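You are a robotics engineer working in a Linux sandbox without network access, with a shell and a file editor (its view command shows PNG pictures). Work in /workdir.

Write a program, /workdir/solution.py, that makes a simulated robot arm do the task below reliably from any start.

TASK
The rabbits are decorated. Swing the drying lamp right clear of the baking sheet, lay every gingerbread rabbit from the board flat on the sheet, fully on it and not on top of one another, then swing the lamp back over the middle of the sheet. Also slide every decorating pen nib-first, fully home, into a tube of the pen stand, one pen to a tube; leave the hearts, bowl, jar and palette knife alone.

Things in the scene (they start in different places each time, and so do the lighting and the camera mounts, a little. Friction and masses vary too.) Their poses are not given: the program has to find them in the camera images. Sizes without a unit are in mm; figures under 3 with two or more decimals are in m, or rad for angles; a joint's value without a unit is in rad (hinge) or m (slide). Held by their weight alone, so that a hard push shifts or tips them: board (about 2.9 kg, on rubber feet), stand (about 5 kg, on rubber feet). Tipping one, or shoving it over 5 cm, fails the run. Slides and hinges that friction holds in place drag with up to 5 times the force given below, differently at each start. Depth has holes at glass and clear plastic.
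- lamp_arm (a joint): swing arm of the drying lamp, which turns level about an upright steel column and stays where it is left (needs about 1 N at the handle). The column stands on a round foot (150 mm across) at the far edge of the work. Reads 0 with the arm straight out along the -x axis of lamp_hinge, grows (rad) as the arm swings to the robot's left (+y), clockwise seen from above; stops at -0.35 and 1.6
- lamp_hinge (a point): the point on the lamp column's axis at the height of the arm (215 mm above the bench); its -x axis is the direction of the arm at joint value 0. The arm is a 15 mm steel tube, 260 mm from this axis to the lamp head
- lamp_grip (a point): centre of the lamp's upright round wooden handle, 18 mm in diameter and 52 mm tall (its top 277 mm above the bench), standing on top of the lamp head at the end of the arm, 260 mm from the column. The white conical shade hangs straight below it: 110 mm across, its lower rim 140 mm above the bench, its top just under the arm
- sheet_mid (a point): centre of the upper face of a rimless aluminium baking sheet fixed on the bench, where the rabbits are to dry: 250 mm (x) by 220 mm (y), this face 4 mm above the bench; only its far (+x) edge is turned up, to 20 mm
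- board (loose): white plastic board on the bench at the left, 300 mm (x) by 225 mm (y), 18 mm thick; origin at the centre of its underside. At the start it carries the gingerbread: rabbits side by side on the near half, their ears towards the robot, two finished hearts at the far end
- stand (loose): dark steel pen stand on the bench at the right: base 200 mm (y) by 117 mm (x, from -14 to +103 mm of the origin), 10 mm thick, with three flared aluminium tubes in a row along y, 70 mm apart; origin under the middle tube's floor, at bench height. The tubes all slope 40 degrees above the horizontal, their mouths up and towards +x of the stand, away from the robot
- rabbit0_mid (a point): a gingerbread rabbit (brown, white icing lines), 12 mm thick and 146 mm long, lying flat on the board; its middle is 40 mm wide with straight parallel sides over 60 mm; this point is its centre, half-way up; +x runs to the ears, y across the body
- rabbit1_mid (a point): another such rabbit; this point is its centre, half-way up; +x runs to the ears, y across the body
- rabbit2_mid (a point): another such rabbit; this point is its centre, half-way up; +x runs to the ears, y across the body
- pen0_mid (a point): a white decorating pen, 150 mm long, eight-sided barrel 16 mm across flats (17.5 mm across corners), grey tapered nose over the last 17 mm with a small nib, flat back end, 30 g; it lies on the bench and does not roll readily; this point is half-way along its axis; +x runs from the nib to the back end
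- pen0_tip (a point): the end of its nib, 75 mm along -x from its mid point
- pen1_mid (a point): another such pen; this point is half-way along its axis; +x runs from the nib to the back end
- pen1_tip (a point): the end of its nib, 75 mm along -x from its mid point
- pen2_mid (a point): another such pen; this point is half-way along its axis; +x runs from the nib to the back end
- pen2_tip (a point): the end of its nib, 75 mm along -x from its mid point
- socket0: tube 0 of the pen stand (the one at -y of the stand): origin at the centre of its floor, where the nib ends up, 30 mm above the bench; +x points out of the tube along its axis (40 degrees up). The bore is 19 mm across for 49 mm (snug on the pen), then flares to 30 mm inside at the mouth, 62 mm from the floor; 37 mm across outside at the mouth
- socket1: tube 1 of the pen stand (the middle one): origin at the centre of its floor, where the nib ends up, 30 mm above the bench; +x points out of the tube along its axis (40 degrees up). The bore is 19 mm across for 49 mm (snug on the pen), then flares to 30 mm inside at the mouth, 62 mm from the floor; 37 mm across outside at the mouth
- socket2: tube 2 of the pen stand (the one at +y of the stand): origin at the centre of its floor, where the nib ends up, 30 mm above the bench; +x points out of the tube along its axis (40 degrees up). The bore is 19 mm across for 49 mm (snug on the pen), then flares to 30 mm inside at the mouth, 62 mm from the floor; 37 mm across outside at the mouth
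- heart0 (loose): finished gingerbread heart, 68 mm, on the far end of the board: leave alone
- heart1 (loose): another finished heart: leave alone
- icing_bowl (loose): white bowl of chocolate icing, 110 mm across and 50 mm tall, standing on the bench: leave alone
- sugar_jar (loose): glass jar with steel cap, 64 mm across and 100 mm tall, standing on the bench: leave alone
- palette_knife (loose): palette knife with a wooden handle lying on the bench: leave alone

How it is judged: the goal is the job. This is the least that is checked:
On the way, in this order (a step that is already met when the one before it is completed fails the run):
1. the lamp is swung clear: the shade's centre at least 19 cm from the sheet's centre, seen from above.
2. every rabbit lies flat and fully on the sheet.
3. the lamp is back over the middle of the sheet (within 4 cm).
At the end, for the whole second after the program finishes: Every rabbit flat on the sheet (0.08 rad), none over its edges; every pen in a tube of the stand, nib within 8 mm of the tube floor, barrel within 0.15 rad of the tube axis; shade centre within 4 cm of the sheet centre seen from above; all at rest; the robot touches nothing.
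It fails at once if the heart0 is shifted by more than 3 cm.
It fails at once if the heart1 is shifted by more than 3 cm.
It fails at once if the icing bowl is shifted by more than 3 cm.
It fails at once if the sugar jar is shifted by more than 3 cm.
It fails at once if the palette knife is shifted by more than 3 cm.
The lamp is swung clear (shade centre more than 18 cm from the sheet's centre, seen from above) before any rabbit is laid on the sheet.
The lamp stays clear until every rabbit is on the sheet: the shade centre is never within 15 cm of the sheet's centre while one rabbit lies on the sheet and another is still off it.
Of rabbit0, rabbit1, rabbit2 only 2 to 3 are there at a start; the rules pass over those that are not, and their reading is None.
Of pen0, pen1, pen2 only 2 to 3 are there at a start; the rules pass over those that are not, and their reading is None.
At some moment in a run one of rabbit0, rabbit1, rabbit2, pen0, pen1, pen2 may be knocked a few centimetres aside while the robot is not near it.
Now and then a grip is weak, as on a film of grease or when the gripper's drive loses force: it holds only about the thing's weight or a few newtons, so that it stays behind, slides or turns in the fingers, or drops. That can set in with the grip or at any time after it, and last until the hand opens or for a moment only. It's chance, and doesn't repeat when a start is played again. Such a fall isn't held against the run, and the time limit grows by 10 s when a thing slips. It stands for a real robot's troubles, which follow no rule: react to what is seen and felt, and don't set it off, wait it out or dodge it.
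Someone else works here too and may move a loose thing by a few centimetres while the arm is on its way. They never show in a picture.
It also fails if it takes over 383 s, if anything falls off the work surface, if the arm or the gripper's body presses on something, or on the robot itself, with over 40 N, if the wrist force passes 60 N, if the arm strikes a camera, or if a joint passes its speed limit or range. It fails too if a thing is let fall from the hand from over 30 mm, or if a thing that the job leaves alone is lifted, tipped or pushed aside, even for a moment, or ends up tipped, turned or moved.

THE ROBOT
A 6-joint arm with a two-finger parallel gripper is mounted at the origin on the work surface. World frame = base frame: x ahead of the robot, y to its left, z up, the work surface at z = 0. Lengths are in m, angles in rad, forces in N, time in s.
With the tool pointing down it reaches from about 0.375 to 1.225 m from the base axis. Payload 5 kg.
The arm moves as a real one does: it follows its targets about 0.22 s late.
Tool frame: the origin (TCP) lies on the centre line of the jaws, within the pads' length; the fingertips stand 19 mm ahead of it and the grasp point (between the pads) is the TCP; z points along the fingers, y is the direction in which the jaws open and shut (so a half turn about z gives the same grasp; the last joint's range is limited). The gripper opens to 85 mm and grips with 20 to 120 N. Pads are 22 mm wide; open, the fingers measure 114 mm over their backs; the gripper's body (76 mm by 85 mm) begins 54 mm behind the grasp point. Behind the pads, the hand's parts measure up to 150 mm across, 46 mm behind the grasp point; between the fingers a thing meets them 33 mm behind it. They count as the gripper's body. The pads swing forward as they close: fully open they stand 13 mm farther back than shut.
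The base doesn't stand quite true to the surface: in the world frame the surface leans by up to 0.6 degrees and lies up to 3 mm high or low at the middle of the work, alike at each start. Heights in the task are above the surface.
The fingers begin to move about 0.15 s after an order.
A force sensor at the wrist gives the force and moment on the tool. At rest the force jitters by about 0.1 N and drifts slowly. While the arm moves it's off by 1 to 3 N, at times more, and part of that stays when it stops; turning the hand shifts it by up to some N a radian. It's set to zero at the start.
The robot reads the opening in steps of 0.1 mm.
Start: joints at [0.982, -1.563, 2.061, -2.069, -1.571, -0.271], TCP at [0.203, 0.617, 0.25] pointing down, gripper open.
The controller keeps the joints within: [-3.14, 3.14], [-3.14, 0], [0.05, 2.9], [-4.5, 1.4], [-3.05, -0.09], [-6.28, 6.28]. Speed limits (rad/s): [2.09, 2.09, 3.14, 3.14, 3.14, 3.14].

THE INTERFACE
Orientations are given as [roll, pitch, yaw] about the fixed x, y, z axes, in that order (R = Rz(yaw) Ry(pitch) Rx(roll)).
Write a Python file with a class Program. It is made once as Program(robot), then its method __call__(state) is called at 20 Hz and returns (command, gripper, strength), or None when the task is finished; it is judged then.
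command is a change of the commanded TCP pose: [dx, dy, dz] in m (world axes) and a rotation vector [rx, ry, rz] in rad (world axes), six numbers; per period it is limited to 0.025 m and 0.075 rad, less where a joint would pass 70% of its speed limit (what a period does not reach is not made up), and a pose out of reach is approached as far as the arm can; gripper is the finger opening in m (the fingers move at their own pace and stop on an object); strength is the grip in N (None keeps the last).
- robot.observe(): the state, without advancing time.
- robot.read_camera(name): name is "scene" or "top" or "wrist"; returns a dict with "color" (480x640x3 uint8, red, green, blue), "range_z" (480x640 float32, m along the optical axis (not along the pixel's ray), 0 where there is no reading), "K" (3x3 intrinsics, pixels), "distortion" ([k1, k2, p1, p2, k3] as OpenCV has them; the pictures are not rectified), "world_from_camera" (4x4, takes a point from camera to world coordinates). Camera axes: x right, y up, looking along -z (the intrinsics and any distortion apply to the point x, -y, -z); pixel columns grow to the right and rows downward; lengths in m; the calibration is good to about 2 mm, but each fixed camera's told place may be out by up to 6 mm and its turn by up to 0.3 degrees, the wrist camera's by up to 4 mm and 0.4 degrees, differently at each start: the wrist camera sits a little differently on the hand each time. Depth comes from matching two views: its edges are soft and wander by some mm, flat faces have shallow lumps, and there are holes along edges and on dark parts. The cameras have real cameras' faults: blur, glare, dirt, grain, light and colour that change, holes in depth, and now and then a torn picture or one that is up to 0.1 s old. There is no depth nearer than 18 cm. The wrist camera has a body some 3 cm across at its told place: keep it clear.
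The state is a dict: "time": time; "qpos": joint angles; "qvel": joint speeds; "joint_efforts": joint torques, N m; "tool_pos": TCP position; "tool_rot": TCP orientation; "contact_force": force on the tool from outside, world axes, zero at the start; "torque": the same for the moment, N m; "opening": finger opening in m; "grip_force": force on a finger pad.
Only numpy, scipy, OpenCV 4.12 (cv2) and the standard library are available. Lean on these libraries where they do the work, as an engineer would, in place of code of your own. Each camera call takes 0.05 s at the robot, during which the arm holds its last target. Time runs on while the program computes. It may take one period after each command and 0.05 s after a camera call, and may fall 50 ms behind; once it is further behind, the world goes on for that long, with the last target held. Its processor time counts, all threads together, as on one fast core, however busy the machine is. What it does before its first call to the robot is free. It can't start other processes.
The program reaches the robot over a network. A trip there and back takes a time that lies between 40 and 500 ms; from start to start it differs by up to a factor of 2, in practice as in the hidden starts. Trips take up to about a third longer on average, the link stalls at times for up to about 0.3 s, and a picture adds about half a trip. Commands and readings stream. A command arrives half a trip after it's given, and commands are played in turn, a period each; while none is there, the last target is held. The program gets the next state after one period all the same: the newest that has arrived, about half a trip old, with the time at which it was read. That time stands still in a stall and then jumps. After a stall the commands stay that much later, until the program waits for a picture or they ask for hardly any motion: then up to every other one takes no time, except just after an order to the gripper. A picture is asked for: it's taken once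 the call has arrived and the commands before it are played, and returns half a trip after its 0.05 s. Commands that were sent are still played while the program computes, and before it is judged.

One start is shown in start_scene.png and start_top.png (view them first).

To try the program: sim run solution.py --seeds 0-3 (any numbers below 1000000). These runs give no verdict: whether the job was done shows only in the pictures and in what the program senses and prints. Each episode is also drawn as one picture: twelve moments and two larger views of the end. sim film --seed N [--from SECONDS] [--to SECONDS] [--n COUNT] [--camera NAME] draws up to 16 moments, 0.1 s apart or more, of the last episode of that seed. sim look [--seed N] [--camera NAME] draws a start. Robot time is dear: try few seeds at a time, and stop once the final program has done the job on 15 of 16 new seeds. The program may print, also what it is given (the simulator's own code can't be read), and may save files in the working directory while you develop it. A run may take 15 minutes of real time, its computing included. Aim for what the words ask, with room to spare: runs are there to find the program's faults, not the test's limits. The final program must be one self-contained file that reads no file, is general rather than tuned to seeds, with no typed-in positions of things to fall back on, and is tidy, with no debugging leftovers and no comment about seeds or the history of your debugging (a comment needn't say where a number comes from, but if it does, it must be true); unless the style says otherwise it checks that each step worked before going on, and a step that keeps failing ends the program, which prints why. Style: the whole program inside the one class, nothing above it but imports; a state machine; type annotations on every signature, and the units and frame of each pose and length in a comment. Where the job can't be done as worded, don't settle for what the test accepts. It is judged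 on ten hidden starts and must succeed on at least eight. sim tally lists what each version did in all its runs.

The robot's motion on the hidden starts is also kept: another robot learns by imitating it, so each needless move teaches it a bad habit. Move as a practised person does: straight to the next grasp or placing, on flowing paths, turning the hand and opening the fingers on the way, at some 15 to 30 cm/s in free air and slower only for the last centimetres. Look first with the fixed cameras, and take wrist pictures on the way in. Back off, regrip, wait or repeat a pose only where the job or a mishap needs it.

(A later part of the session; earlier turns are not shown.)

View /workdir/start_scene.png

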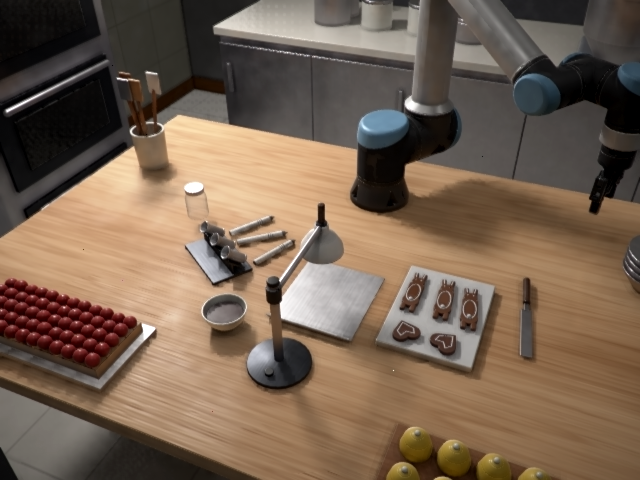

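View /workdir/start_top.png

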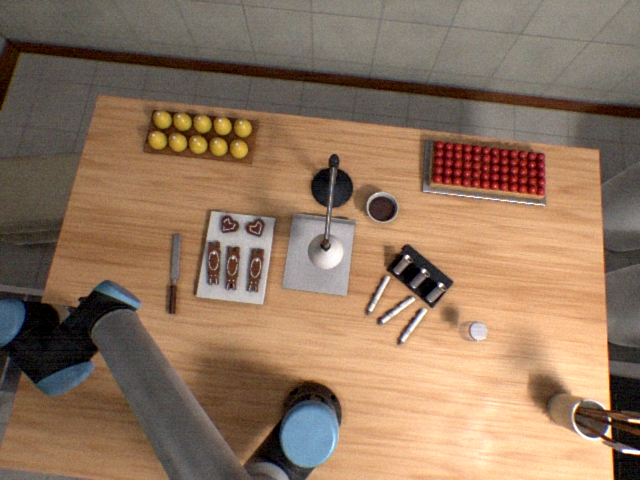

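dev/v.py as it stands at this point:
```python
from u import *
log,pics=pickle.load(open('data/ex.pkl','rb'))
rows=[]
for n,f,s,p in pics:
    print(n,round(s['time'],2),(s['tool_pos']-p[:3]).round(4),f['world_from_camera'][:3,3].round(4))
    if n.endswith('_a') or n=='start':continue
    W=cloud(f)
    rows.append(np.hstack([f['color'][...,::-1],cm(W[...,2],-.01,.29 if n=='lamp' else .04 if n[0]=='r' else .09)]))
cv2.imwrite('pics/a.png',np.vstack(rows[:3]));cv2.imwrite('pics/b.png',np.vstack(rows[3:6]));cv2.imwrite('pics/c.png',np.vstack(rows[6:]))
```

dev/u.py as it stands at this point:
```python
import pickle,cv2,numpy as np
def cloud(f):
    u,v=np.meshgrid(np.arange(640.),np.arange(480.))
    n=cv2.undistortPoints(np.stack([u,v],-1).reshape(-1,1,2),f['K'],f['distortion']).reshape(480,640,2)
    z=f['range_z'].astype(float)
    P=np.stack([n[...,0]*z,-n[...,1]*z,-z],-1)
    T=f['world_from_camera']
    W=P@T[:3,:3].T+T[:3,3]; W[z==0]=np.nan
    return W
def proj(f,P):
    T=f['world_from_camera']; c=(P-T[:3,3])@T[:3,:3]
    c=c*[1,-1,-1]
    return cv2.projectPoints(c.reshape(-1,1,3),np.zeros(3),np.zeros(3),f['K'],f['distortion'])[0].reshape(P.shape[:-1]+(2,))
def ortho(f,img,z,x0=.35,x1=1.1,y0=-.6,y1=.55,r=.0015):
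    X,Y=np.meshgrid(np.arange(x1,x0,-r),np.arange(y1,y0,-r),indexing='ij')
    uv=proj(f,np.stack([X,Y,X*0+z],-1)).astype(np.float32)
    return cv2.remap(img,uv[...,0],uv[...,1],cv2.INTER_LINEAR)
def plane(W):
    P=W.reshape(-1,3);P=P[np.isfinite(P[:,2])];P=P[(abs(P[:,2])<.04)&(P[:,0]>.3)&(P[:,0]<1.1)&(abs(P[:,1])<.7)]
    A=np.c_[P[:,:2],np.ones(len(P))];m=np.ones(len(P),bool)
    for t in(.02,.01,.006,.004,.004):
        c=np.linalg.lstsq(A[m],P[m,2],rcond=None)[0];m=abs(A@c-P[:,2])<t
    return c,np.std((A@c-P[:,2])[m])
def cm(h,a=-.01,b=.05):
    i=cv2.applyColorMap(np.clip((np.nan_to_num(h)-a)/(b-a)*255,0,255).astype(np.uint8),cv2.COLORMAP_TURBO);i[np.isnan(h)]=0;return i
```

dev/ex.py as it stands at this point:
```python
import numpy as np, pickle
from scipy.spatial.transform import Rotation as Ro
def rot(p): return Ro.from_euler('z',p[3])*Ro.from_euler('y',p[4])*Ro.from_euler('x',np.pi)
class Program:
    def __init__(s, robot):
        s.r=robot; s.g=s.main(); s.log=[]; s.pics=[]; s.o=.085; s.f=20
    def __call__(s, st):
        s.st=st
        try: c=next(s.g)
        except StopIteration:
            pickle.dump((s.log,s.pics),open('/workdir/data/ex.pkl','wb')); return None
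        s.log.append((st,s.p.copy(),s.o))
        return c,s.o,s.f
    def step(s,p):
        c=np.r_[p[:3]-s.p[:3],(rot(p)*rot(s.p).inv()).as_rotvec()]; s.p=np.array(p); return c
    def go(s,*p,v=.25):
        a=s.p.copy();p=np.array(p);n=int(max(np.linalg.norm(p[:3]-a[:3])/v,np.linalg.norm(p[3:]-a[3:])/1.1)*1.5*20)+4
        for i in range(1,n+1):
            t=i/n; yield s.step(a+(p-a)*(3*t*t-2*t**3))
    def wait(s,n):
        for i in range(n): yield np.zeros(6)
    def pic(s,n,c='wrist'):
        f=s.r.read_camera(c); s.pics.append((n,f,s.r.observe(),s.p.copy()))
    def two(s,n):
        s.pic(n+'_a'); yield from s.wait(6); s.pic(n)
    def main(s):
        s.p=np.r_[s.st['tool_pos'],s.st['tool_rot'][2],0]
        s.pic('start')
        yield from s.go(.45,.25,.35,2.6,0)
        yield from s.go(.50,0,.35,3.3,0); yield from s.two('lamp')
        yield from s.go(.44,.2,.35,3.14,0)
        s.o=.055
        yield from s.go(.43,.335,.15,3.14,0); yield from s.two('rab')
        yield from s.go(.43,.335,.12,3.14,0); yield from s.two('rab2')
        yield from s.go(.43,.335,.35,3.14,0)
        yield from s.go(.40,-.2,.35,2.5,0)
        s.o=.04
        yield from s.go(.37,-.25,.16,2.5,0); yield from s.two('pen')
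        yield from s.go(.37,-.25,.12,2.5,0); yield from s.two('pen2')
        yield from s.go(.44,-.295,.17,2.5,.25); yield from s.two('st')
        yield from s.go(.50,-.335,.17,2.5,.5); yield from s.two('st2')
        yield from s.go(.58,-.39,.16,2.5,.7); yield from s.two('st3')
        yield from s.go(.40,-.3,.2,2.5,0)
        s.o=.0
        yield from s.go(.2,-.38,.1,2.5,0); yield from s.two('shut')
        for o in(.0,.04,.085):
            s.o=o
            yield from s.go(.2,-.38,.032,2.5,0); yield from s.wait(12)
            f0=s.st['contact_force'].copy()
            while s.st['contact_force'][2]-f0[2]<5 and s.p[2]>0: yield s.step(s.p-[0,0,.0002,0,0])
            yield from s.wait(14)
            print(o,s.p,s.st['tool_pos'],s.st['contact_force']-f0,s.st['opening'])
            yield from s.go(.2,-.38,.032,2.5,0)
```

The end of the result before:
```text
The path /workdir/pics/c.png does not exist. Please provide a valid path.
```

View /workdir/pics/film_11_1.png

```bash
cd /workdir; python3 - <<'E'
s=open('dev/ex.py').read()
s=s.replace("            s.o=o\n","            s.o=o; pickle.dump((s.log,s.pics),open('/workdir/data/ex.pkl','wb'))\n")
s=s.replace("s.go(.2,-.38,.032,2.5,0); yield from s.wait(12)","s.go(.2,-.38,{0:.0235,.04:.022,.085:.012}[o],2.5,0); yield from s.wait(12)")
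s=s.replace("[0,0,.0002,0,0]","[0,0,.00005,0,0]").replace("f0[2]<5","f0[2]<2")
open('dev/ex.py','w').write(s)
E
sim run dev/ex.py --seeds 1; python3 dev/v.py
```

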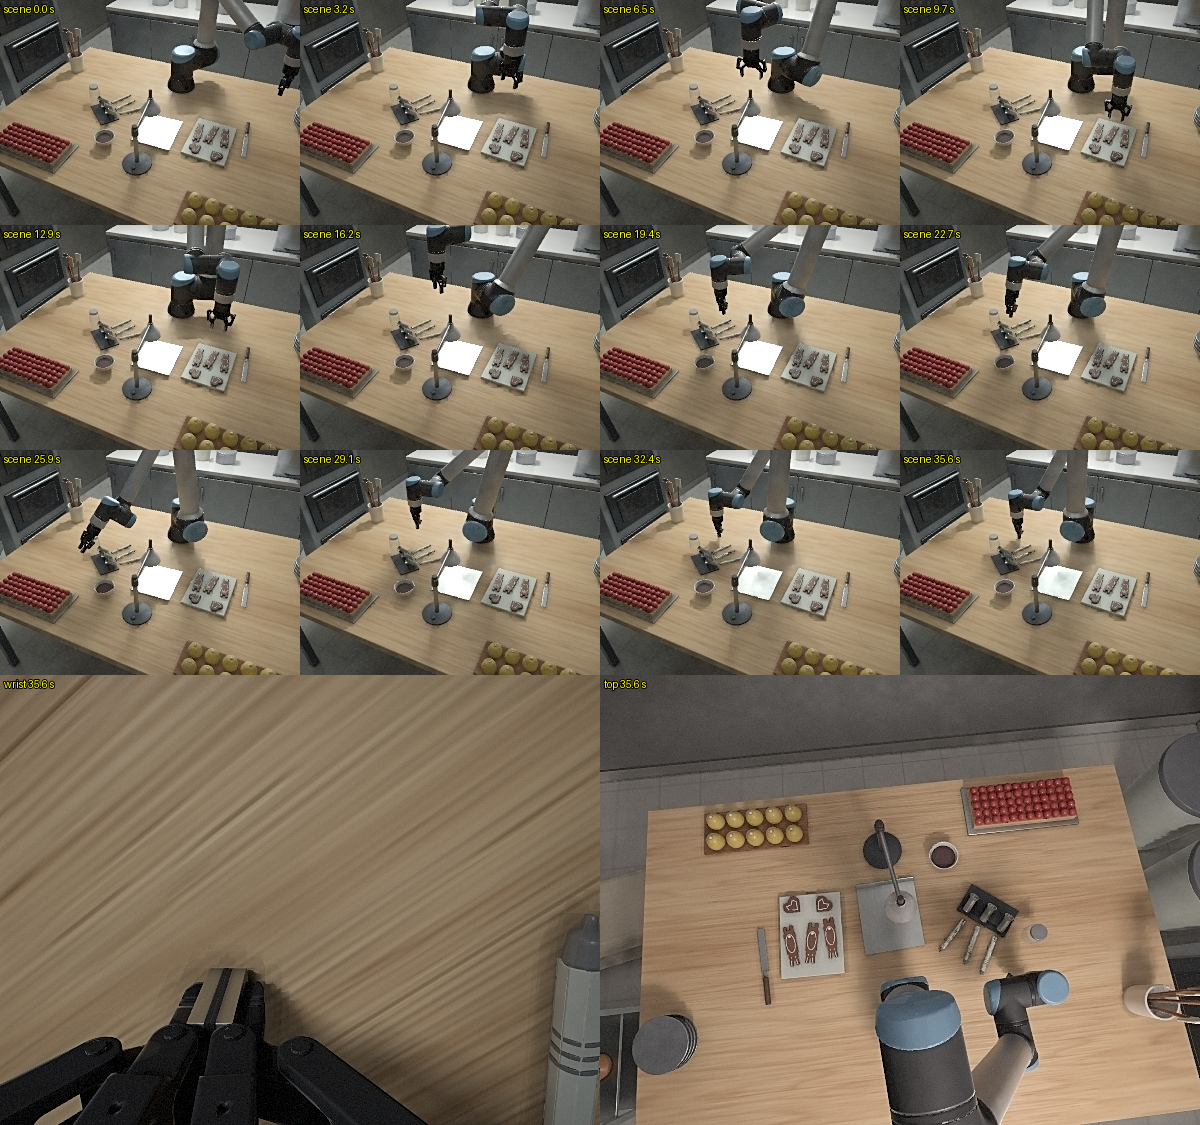

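```text
seed 1: ran (58.53 s, 0.09 s of it while the program computed)
  peaks (forces smoothed over 0.04 s; joint_speed as a share of its limit): {'wrist_N': 38.37, 'joint_speed': 0.39}; upsets: ['pen0 knocked at 41.3 s']
  printed:
    0.0 [ 0.2    -0.38    0.0171  2.5     0.    ] [ 0.19998968 -0.3801394   0.01741286] [-3.02875999 14.30168378 32.65784365] 0.0
    0.04 [ 0.2     -0.38     0.01555  2.5      0.     ] [ 0.1999947  -0.38011491  0.01586419] [-3.46219981 15.51199865 34.87485266] 0.04004
    0.085 [ 0.2     -0.38     0.00405  2.5      0.     ] [ 0.19998566 -0.38010308  0.00433884] [-3.89288244 14.61826995 33.7567964 ] 0.085072
seed 1 drawn, picture: /workdir/pics/film_12_1.png
1 run
start 0.29 [-0. -0. -0.] [0.2501 0.6876 0.3741]
lamp_a 5.29 [-0.0006  0.0035 -0.    ] [0.4141 0.0261 0.4738]
lamp 6.02 [0. 0. 0.] [0.4161 0.0096 0.4738]
rab_a 9.47 [ 0.0001 -0.0022  0.0031] [0.35   0.345  0.2928]
rab 10.18 [ 0. -0.  0.] [0.3487 0.3578 0.2738]
rab2_a 10.93 [-0.     -0.      0.0056] [0.3489 0.3579 0.2612]
rab2 11.64 [-0. -0. -0.] [0.3487 0.3578 0.2438]
pen_a 18.34 [0.0006 0.0011 0.0039] [ 0.3217 -0.1784  0.3027]
pen 19.04 [-0.  0. -0.] [ 0.3184 -0.1831  0.2838]
pen2_a 19.83 [-0.     -0.      0.0062] [ 0.3186 -0.1833  0.264 ]
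pen2 20.55 [0. 0. 0.] [ 0.3184 -0.1831  0.2438]
st_a 21.7 [-0.0039  0.0024 -0.0028] [ 0.3528 -0.2036  0.2632]
st 22.42 [-0. -0. -0.] [ 0.3659 -0.2113  0.2698]
st2_a 23.43 [-0.0047  0.003  -0.0003] [ 0.3962 -0.2307  0.2486]
st2 24.12 [-0. -0. -0.] [ 0.4089 -0.2386  0.2397]
st3_a 25.27 [-0.0052  0.0033  0.0006] [ 0.4605 -0.274   0.2129]
st3 26.0 [-0. -0.  0.] [ 0.4798 -0.2868  0.2023]
shut_a 29.42 [0.0029 0.0011 0.0014] [ 0.1604 -0.3086  0.2297]
shut 30.11 [ 0.  0. -0.] [ 0.1485 -0.3131  0.2238]
```

View /workdir/pics/a.png

View /workdir/pics/b.png

View /workdir/pics/c.png

```bash
cd /workdir; cat > dev/v2.py <<'E'
from u import *
log,pics=pickle.load(open('data/ex.pkl','rb'))
for n,f,s,p in pics:
    W=cloud(f);P=W.reshape(-1,3);P=P[np.isfinite(P[:,2])];P=P[abs(P[:,2])<.012]
    A=np.c_[P[:,:2]-[.2,-.38],np.ones(len(P))];m=np.ones(len(P),bool)
    for t in(.006,.003,.002,.0015,.0015):
        c=np.linalg.lstsq(A[m],P[m,2],rcond=None)[0];m=abs(A@c-P[:,2])<t
    print(n,c.round(4),P[m].mean(0).round(4),np.std((A@c-P[:,2])[m]).round(5))
for i in range(0,110,3):
    s,p,o=log[i];print(i,round(s['time'],2),p[:3].round(3),s['tool_pos'].round(3),s['contact_force'].round(1))
for i in range(len(log)-150,len(log),3):
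    s,p,o=log[i];print(i,round(s['time'],2),p[2].round(5),s['tool_pos'][2].round(5),s['contact_force'].round(1),o,s['opening'],s['grip_force'])
E
python3 dev/v2.py
```

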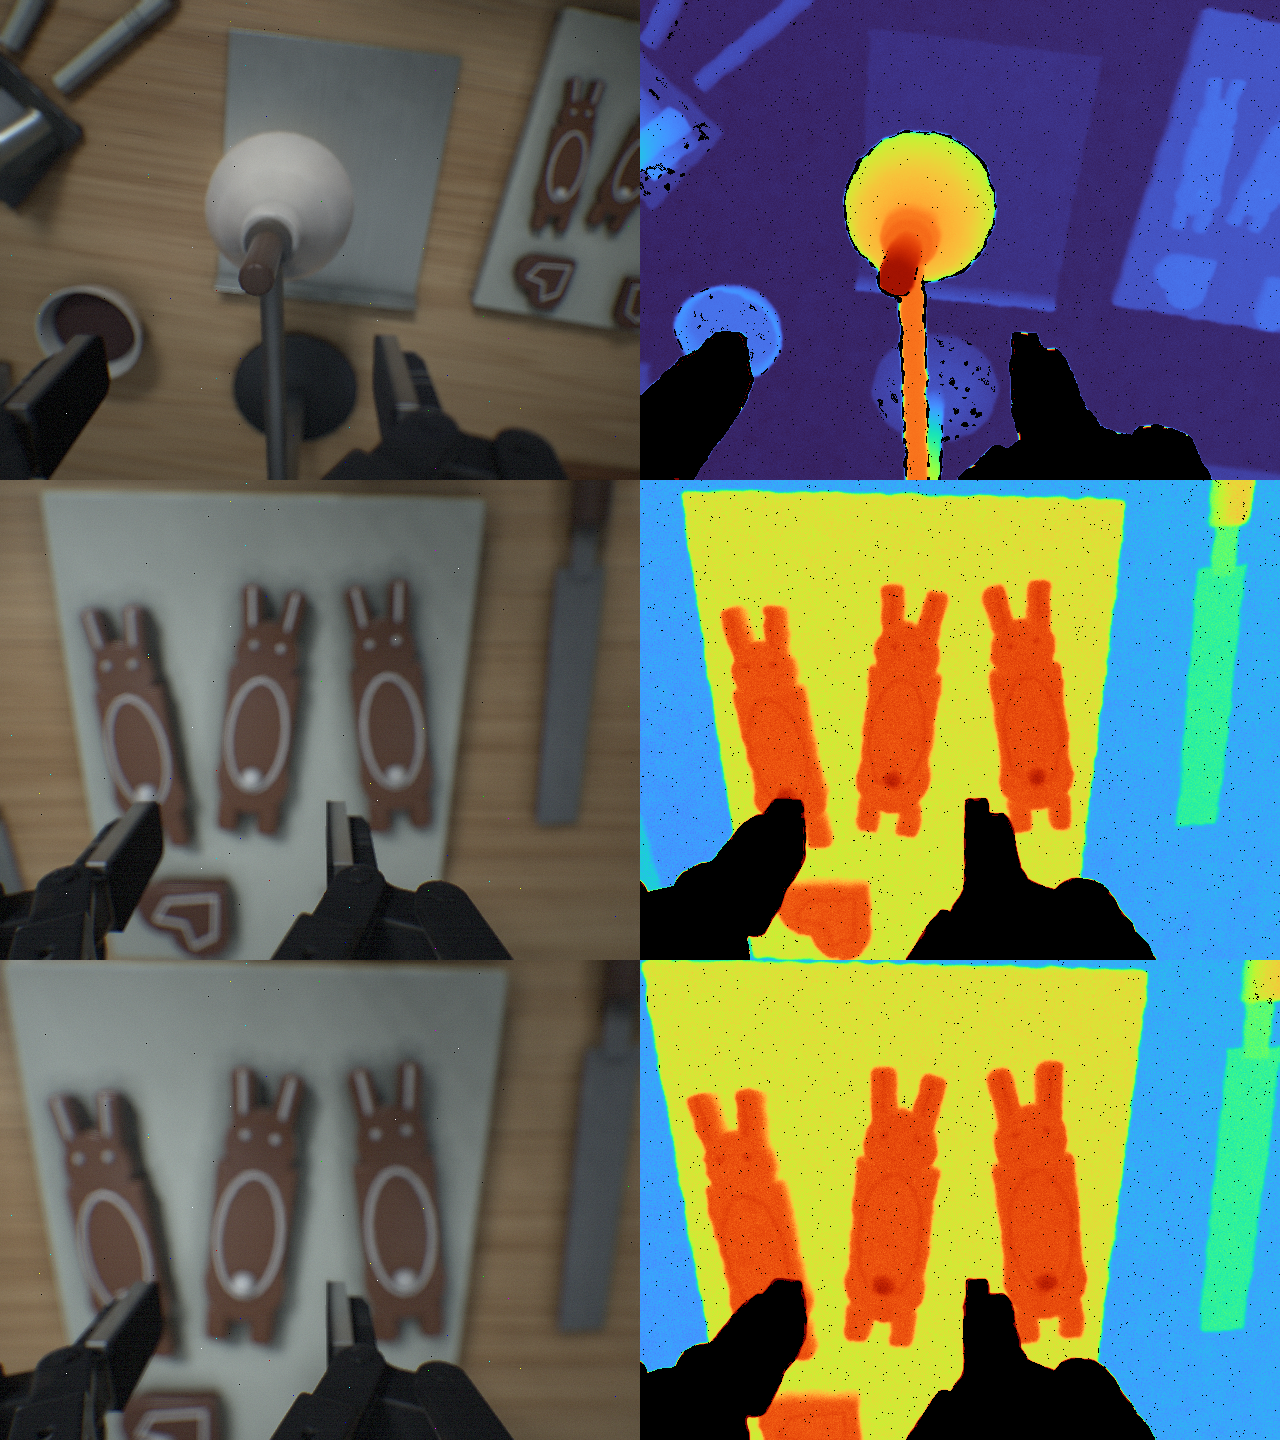

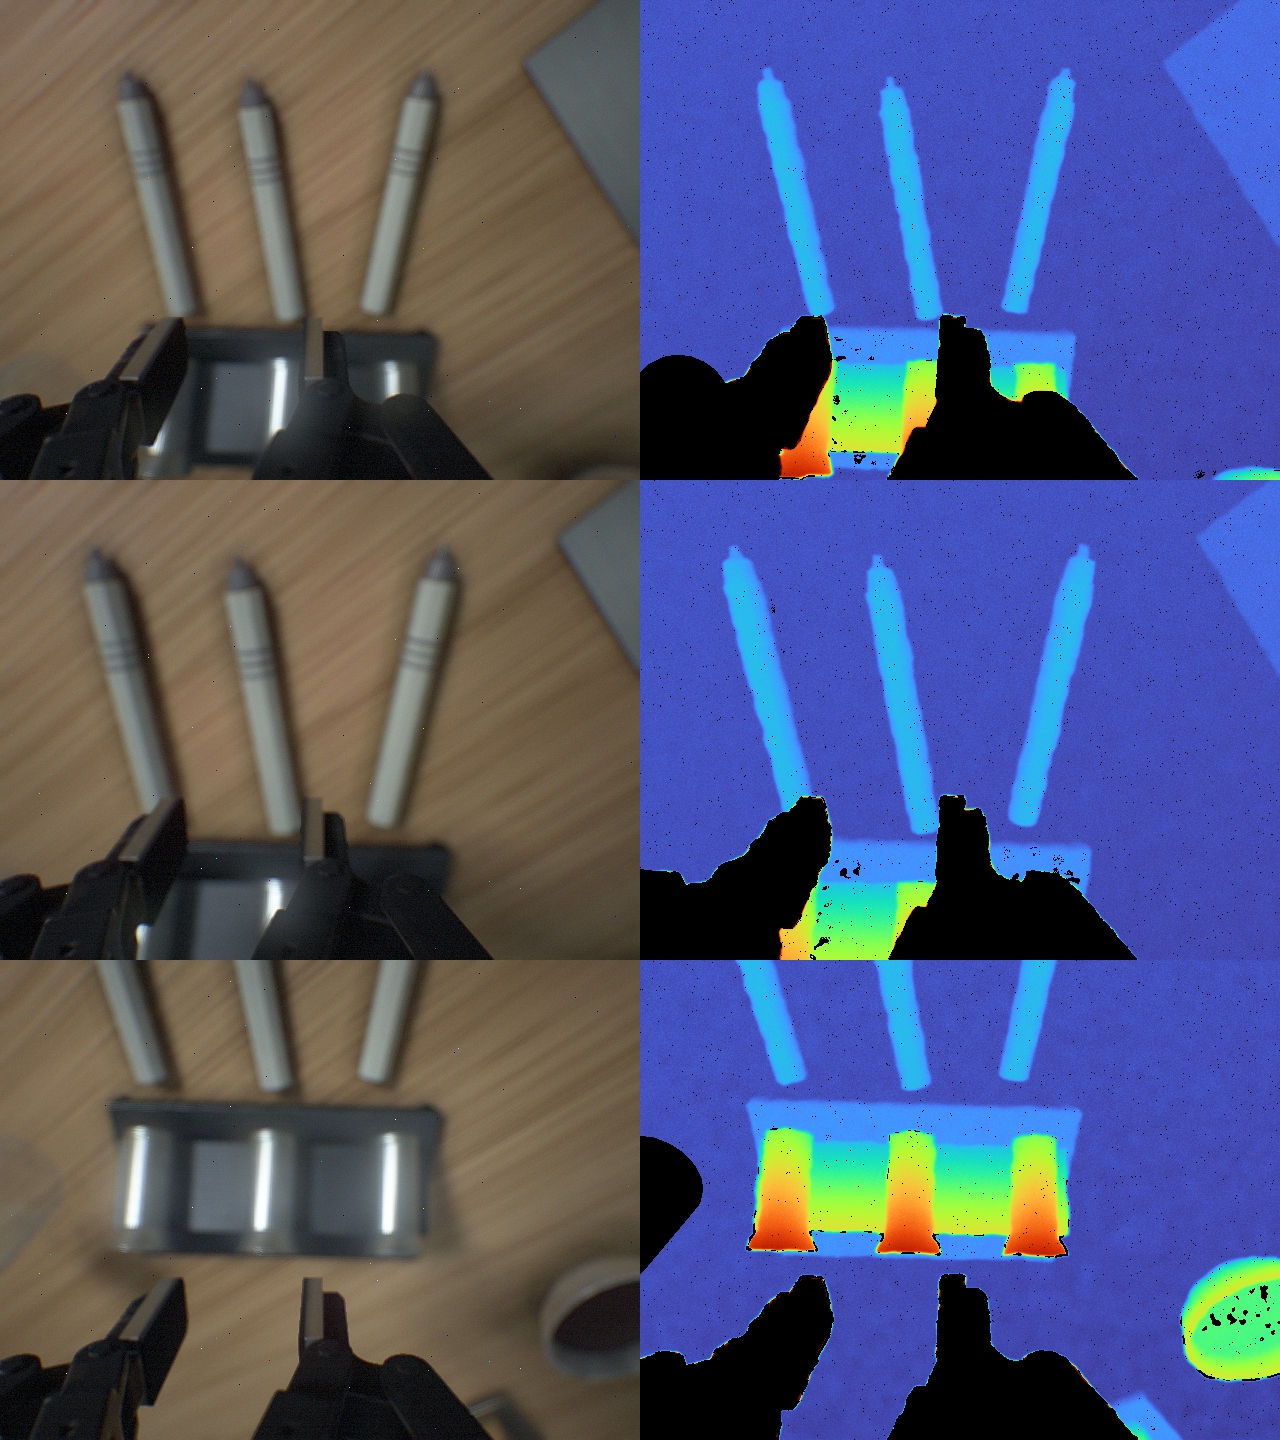

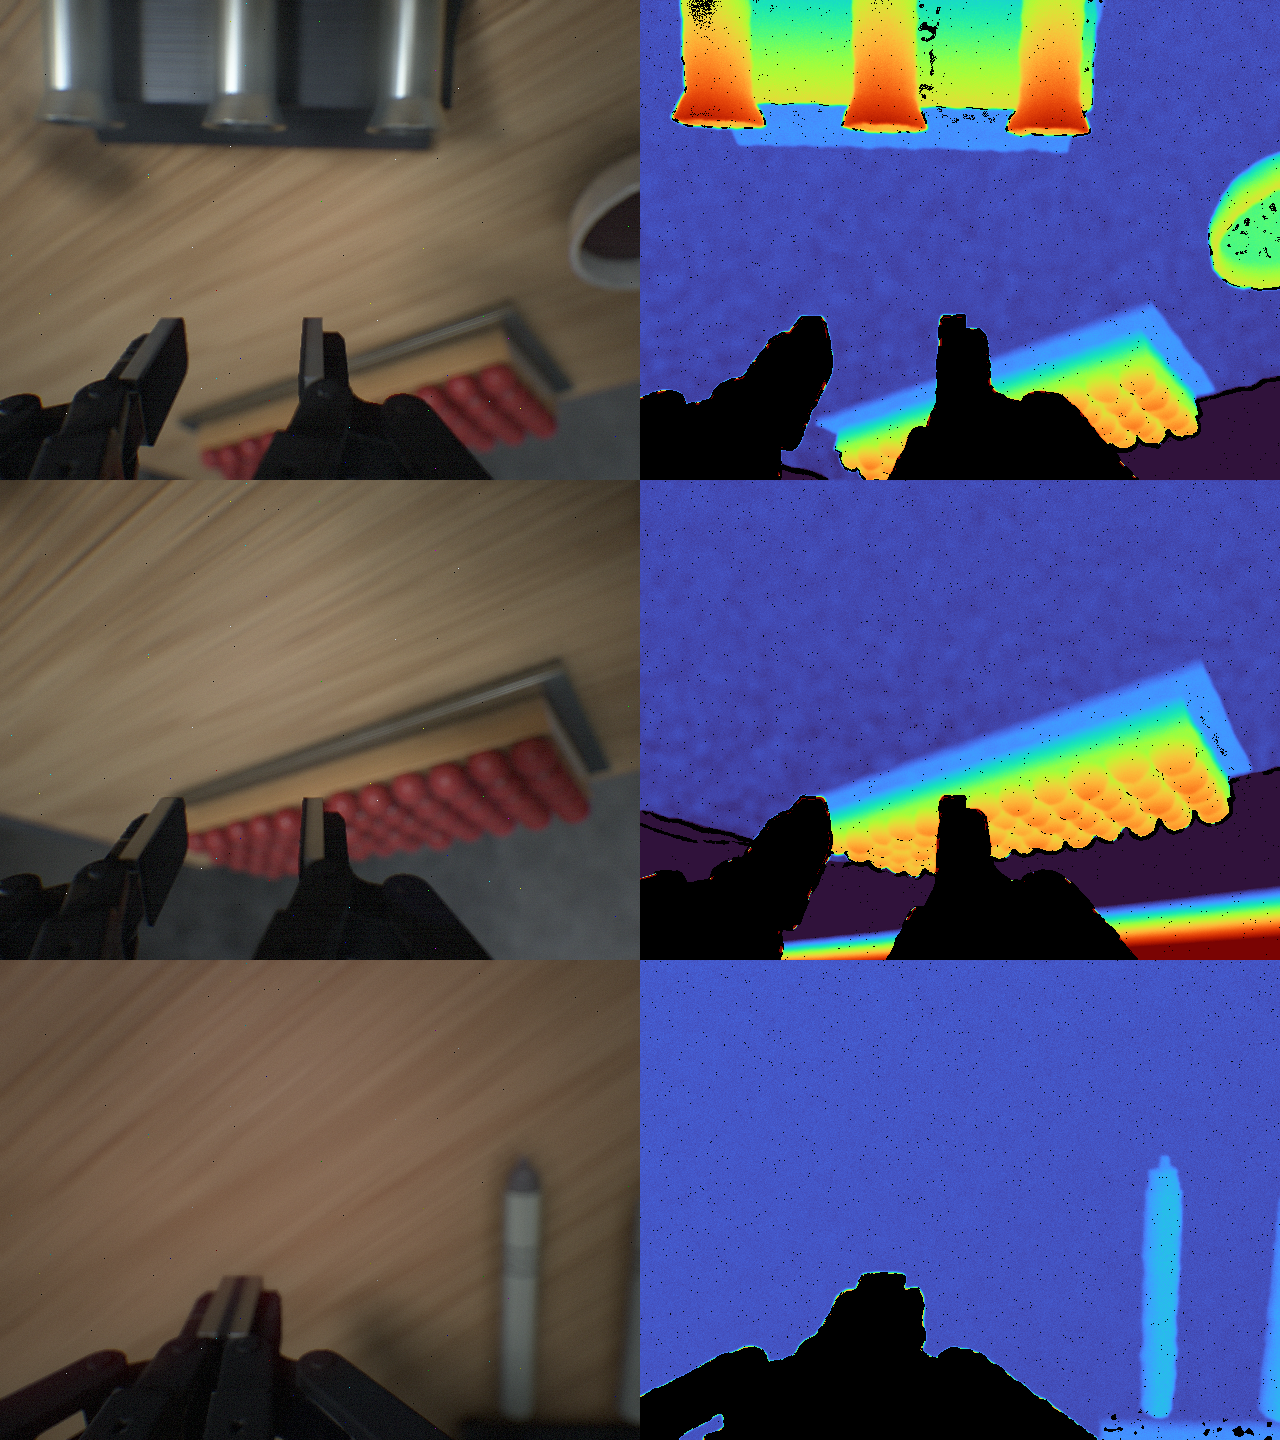

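```text
start [-0.0098  0.0024  0.0009] [0.2039 0.5793 0.0032] 0.00067
lamp_a [-0.0027  0.0029 -0.0014] [ 0.5958  0.0103 -0.0014] 0.00073
lamp [-0.0025  0.0032 -0.0016] [ 0.595   0.0067 -0.0014] 0.00072
rab_a [-0.003   0.0028 -0.0006] [0.4511 0.3838 0.0008] 0.00064
rab [-0.0031  0.0029 -0.0006] [0.4456 0.4107 0.001 ] 0.00063
rab2_a [-0.0034  0.0028 -0.0005] [0.4483 0.4152 0.0009] 0.00062
rab2 [-0.0033  0.0029 -0.0005] [0.4512 0.4291 0.001 ] 0.00061
pen_a [-0.0046  0.0009 -0.0008] [ 0.3913 -0.2259 -0.0015] 0.00065
pen [-0.0045  0.0006 -0.0006] [ 0.3861 -0.223  -0.0014] 0.00064
pen2_a [-0.0046  0.0008 -0.0008] [ 0.3837 -0.2191 -0.0015] 0.00063
pen2 [-0.0045  0.0007 -0.0006] [ 0.3797 -0.2151 -0.0013] 0.00062
st_a [-0.0041  0.0011 -0.0006] [ 0.4701 -0.2675 -0.0016] 0.00063
st [-0.0039  0.0012 -0.0006] [ 0.5168 -0.3007 -0.0018] 0.00063
st2_a [-0.0036  0.0016 -0.0008] [ 0.6011 -0.3822 -0.0022] 0.00062
st2 [-0.0034  0.0019 -0.0007] [ 0.6161 -0.4044 -0.0022] 0.00062
st3_a [-0.0033  0.0024 -0.0009] [ 0.6368 -0.4354 -0.0025] 0.0006
st3 [-0.0027  0.0023 -0.0011] [ 0.6538 -0.4543 -0.0025] 0.0006
shut_a [-0.0044  0.0003 -0.0007] [ 0.2061 -0.3472 -0.0008] 0.00061
shut [-0.0045  0.0003 -0.0007] [ 0.1981 -0.3485 -0.0007] 0.00061
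0 0.0 [0.203 0.617 0.25 ] [0.203 0.617 0.25 ] [0. 0. 0.]
3 0.42 [0.206 0.612 0.252] [0.203 0.617 0.25 ] [-0.   0.1 -0.2]
6 0.59 [0.213 0.603 0.254] [0.203 0.617 0.25 ] [-0.1 -0.   0. ]
9 0.74 [0.223 0.588 0.258] [0.204 0.617 0.251] [-0.2  0.4 -0.4]
12 0.89 [0.235 0.57  0.263] [0.206 0.613 0.251] [-0.3  0.2 -0.2]
15 1.03 [0.249 0.549 0.269] [0.211 0.606 0.254] [-0.8 -0.2  1. ]
18 1.18 [0.265 0.525 0.275] [0.219 0.594 0.257] [-1.2  0.5 -0.8]
21 1.34 [0.283 0.499 0.282] [0.231 0.576 0.262] [1.2 0.9 1. ]
24 1.48 [0.301 0.472 0.29 ] [0.244 0.558 0.267] [1.3 1.7 0.5]
27 1.64 [0.32  0.443 0.298] [0.26  0.534 0.273] [-0.6  3.7 -1.2]
30 1.78 [0.339 0.415 0.305] [0.276 0.51  0.28 ] [-0.3  2.4  0.8]
33 1.93 [0.358 0.387 0.313] [0.293 0.485 0.287] [2.4 1.6 0.5]
36 2.08 [0.376 0.36  0.32 ] [0.313 0.455 0.294] [3.2 3.8 0.1]
39 2.23 [0.393 0.334 0.327] [0.332 0.427 0.302] [ 4.5  3.6 -1. ]
42 2.39 [0.409 0.311 0.333] [0.352 0.398 0.31 ] [2.4 3.9 1.4]
45 2.53 [0.423 0.291 0.339] [0.369 0.372 0.317] [1.2 5.2 0.6]
48 2.68 [0.434 0.274 0.344] [0.386 0.346 0.324] [1.9 2.7 1.3]
51 2.83 [0.443 0.261 0.347] [0.403 0.322 0.331] [2.3 4.  0.7]
54 2.99 [0.448 0.253 0.349] [0.418 0.299 0.337] [ 0.5  4.3 -0.3]
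57 3.13 [0.45 0.25 0.35] [0.429 0.282 0.341] [0.6 4.8 0.9]
60 3.27 [0.451 0.245 0.35 ] [0.438 0.269 0.345] [ 2.   5.4 -0.9]
63 3.44 [0.454 0.229 0.35 ] [0.446 0.257 0.348] [2.  4.8 1.3]
66 3.58 [0.459 0.207 0.35 ] [0.449 0.252 0.349] [ 1.2  5.3 -0.9]
69 3.74 [0.464 0.179 0.35 ] [0.451 0.246 0.35 ] [2.1 6.3 0. ]
72 3.88 [0.471 0.147 0.35 ] [0.453 0.235 0.35 ] [ 0.8  6.  -0.5]
75 4.03 [0.477 0.114 0.35 ] [0.457 0.215 0.35 ] [ 0.9  7.7 -0.8]
78 4.19 [0.484 0.082 0.35 ] [0.463 0.188 0.35 ] [ 0.1  5.8 -0.2]
81 4.32 [0.49  0.052 0.35 ] [0.468 0.163 0.35 ] [ 2.2  6.  -0.7]
84 4.49 [0.495 0.027 0.35 ] [0.475 0.126 0.35 ] [0.3 8.4 1.2]
87 4.63 [0.498 0.01  0.35 ] [0.482 0.096 0.35 ] [3.2 7.2 0. ]
90 4.78 [0.5   0.001 0.35 ] [0.488 0.065 0.35 ] [ 0.1  6.1 -0.3]
93 5.36 [0.5  0.   0.35] [0.5   0.002 0.35 ] [-0.7  7.1  0.1]
96 5.51 [0.5  0.   0.35] [0.5  0.   0.35] [-0.7  7.6  0.1]
99 6.05 [0.499 0.003 0.35 ] [ 0.5  -0.    0.35] [-0.8  8.   0. ]
102 6.22 [0.495 0.016 0.35 ] [ 0.5  -0.    0.35] [-0.8  7.8  0. ]
105 6.37 [0.489 0.037 0.35 ] [0.5  0.   0.35] [-1.   7.5 -0.1]
108 6.51 [0.481 0.064 0.35 ] [0.499 0.003 0.35 ] [-0.2  6.8 -0.1]
835 49.46 0.01045 0.01098 [1.7 4.9 0.2] 0.085 0.08496799999999999 0.0
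838 49.61 0.0103 0.01083 [1.4 4.8 0.1] 0.085 0.08496799999999999 0.0
841 49.76 0.01015 0.01069 [1.5 4.7 0.5] 0.085 0.08496799999999999 0.0
844 49.92 0.01 0.01053 [1.8 4.8 0.5] 0.085 0.08496799999999999 0.0
847 50.07 0.00985 0.01037 [1.7 5.1 0.4] 0.085 0.08496799999999999 0.0
850 50.22 0.0097 0.01023 [1.6 4.9 0.3] 0.085 0.08496799999999999 0.0
853 50.36 0.00955 0.0101 [1.6 4.6 0.6] 0.085 0.08496799999999999 0.0
856 50.51 0.0094 0.00995 [1.5 4.9 0.6] 0.085 0.08496799999999999 0.0
859 50.66 0.00925 0.00979 [1.6 4.9 0.6] 0.085 0.08496799999999999 0.0
862 50.82 0.0091 0.00961 [1.7 4.8 0.5] 0.085 0.08496799999999999 0.0
865 50.97 0.00895 0.00948 [1.7 4.9 0.7] 0.085 0.08496799999999999 0.0
868 51.12 0.0088 0.00933 [1.5 5.  0.2] 0.085 0.08496799999999999 0.0
871 51.27 0.00865 0.00918 [1.4 5.1 0.3] 0.085 0.08496799999999999 0.0
874 51.41 0.0085 0.00904 [1.8 5.  0.3] 0.085 0.08496799999999999 0.0
877 51.57 0.00835 0.00889 [1.7 4.9 0.5] 0.085 0.08496799999999999 0.0
880 51.71 0.0082 0.00875 [1.7 4.9 0.5] 0.085 0.08496799999999999 0.0
883 51.87 0.00805 0.00858 [1.8 4.7 0.5] 0.085 0.08496799999999999 0.0
886 52.01 0.0079 0.00844 [1.5 4.8 0.5] 0.085 0.08496799999999999 0.0
889 52.16 0.00775 0.00828 [1.7 5.2 0.4] 0.085 0.08496799999999999 0.0
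892 52.31 0.0076 0.00813 [1.5 4.9 0.5] 0.085 0.08496799999999999 0.0
895 52.47 0.00745 0.00797 [1.5 4.8 0.3] 0.085 0.08496799999999999 0.0
898 52.61 0.0073 0.00784 [1.5 4.7 0.4] 0.085 0.08496799999999999 0.0
901 52.77 0.00715 0.00769 [1.7 5.  0.4] 0.085 0.08496799999999999 0.0
904 52.91 0.007 0.00754 [1.7 5.1 0.3] 0.085 0.08496799999999999 0.0
907 53.06 0.00685 0.00738 [1.5 4.9 0.4] 0.085 0.08496799999999999 0.0
910 53.21 0.0067 0.00723 [1.5 5.1 0.4] 0.085 0.08496799999999999 0.0
913 53.37 0.00655 0.00707 [1.4 5.1 0.3] 0.085 0.08496799999999999 0.0
916 53.51 0.0064 0.00692 [1.4 5.  0.1] 0.085 0.08496799999999999 0.0
919 53.66 0.00625 0.00678 [1.5 5.1 0.3] 0.085 0.08496799999999999 0.0
922 53.82 0.0061 0.00663 [1.6 5.1 0.3] 0.085 0.08496799999999999 0.0
925 53.96 0.00595 0.00651 [1.6 4.9 0.4] 0.085 0.08496799999999999 0.0
928 54.11 0.0058 0.00633 [1.5 4.7 0.4] 0.085 0.08496799999999999 0.0
931 54.27 0.00565 0.00618 [1.5 5.  0.3] 0.085 0.08496799999999999 0.0
934 54.41 0.0055 0.00604 [1.6 5.  0.3] 0.085 0.08496799999999999 0.0
937 54.57 0.00535 0.00588 [1.2 4.9 0.3] 0.085 0.08496799999999999 0.0
940 54.72 0.0052 0.00572 [1.5 4.9 0.4] 0.085 0.08496799999999999 0.0
943 54.87 0.00505 0.00557 [1.5 4.6 0.2] 0.085 0.08496799999999999 0.0
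946 55.01 0.0049 0.00542 [1.6 5.  0.2] 0.085 0.08496799999999999 0.0
949 55.16 0.00475 0.00528 [1.5 5.  0.2] 0.085 0.08496799999999999 0.0
952 55.31 0.0046 0.00513 [1.5 5.3 0.2] 0.085 0.08496799999999999 0.0
955 55.47 0.00445 0.00496 [1.6 4.9 0.3] 0.085 0.08496799999999999 0.0
958 55.62 0.0043 0.00482 [1.5 5.1 0.6] 0.085 0.08496799999999999 0.0
961 55.76 0.00415 0.00468 [1.4 5.1 0.3] 0.085 0.08496799999999999 0.0
964 55.91 0.00405 0.00454 [1.3 6.4 3.2] 0.085 0.08496799999999999 1.524944402917754
967 56.07 0.00405 0.00445 [ 0.3 11.  14. ] 0.085 0.08496799999999999 6.932941633276641
970 56.21 0.00405 0.00439 [-0.7 15.2 24.1] 0.085 0.085072 11.830681969877332
973 56.36 0.00405 0.00434 [-1.6 18.8 31.8] 0.085 0.085072 15.711314370855689
976 56.52 0.00405 0.00434 [-1.8 19.4 33.7] 0.085 0.085072 16.69006388681737
979 56.66 0.00959 0.00433 [-1.9 19.8 33.8] 0.085 0.085072 16.872138892576913
982 56.81 0.02646 0.00437 [-2.  19.9 34.5] 0.085 0.085072 16.91261554173252
```

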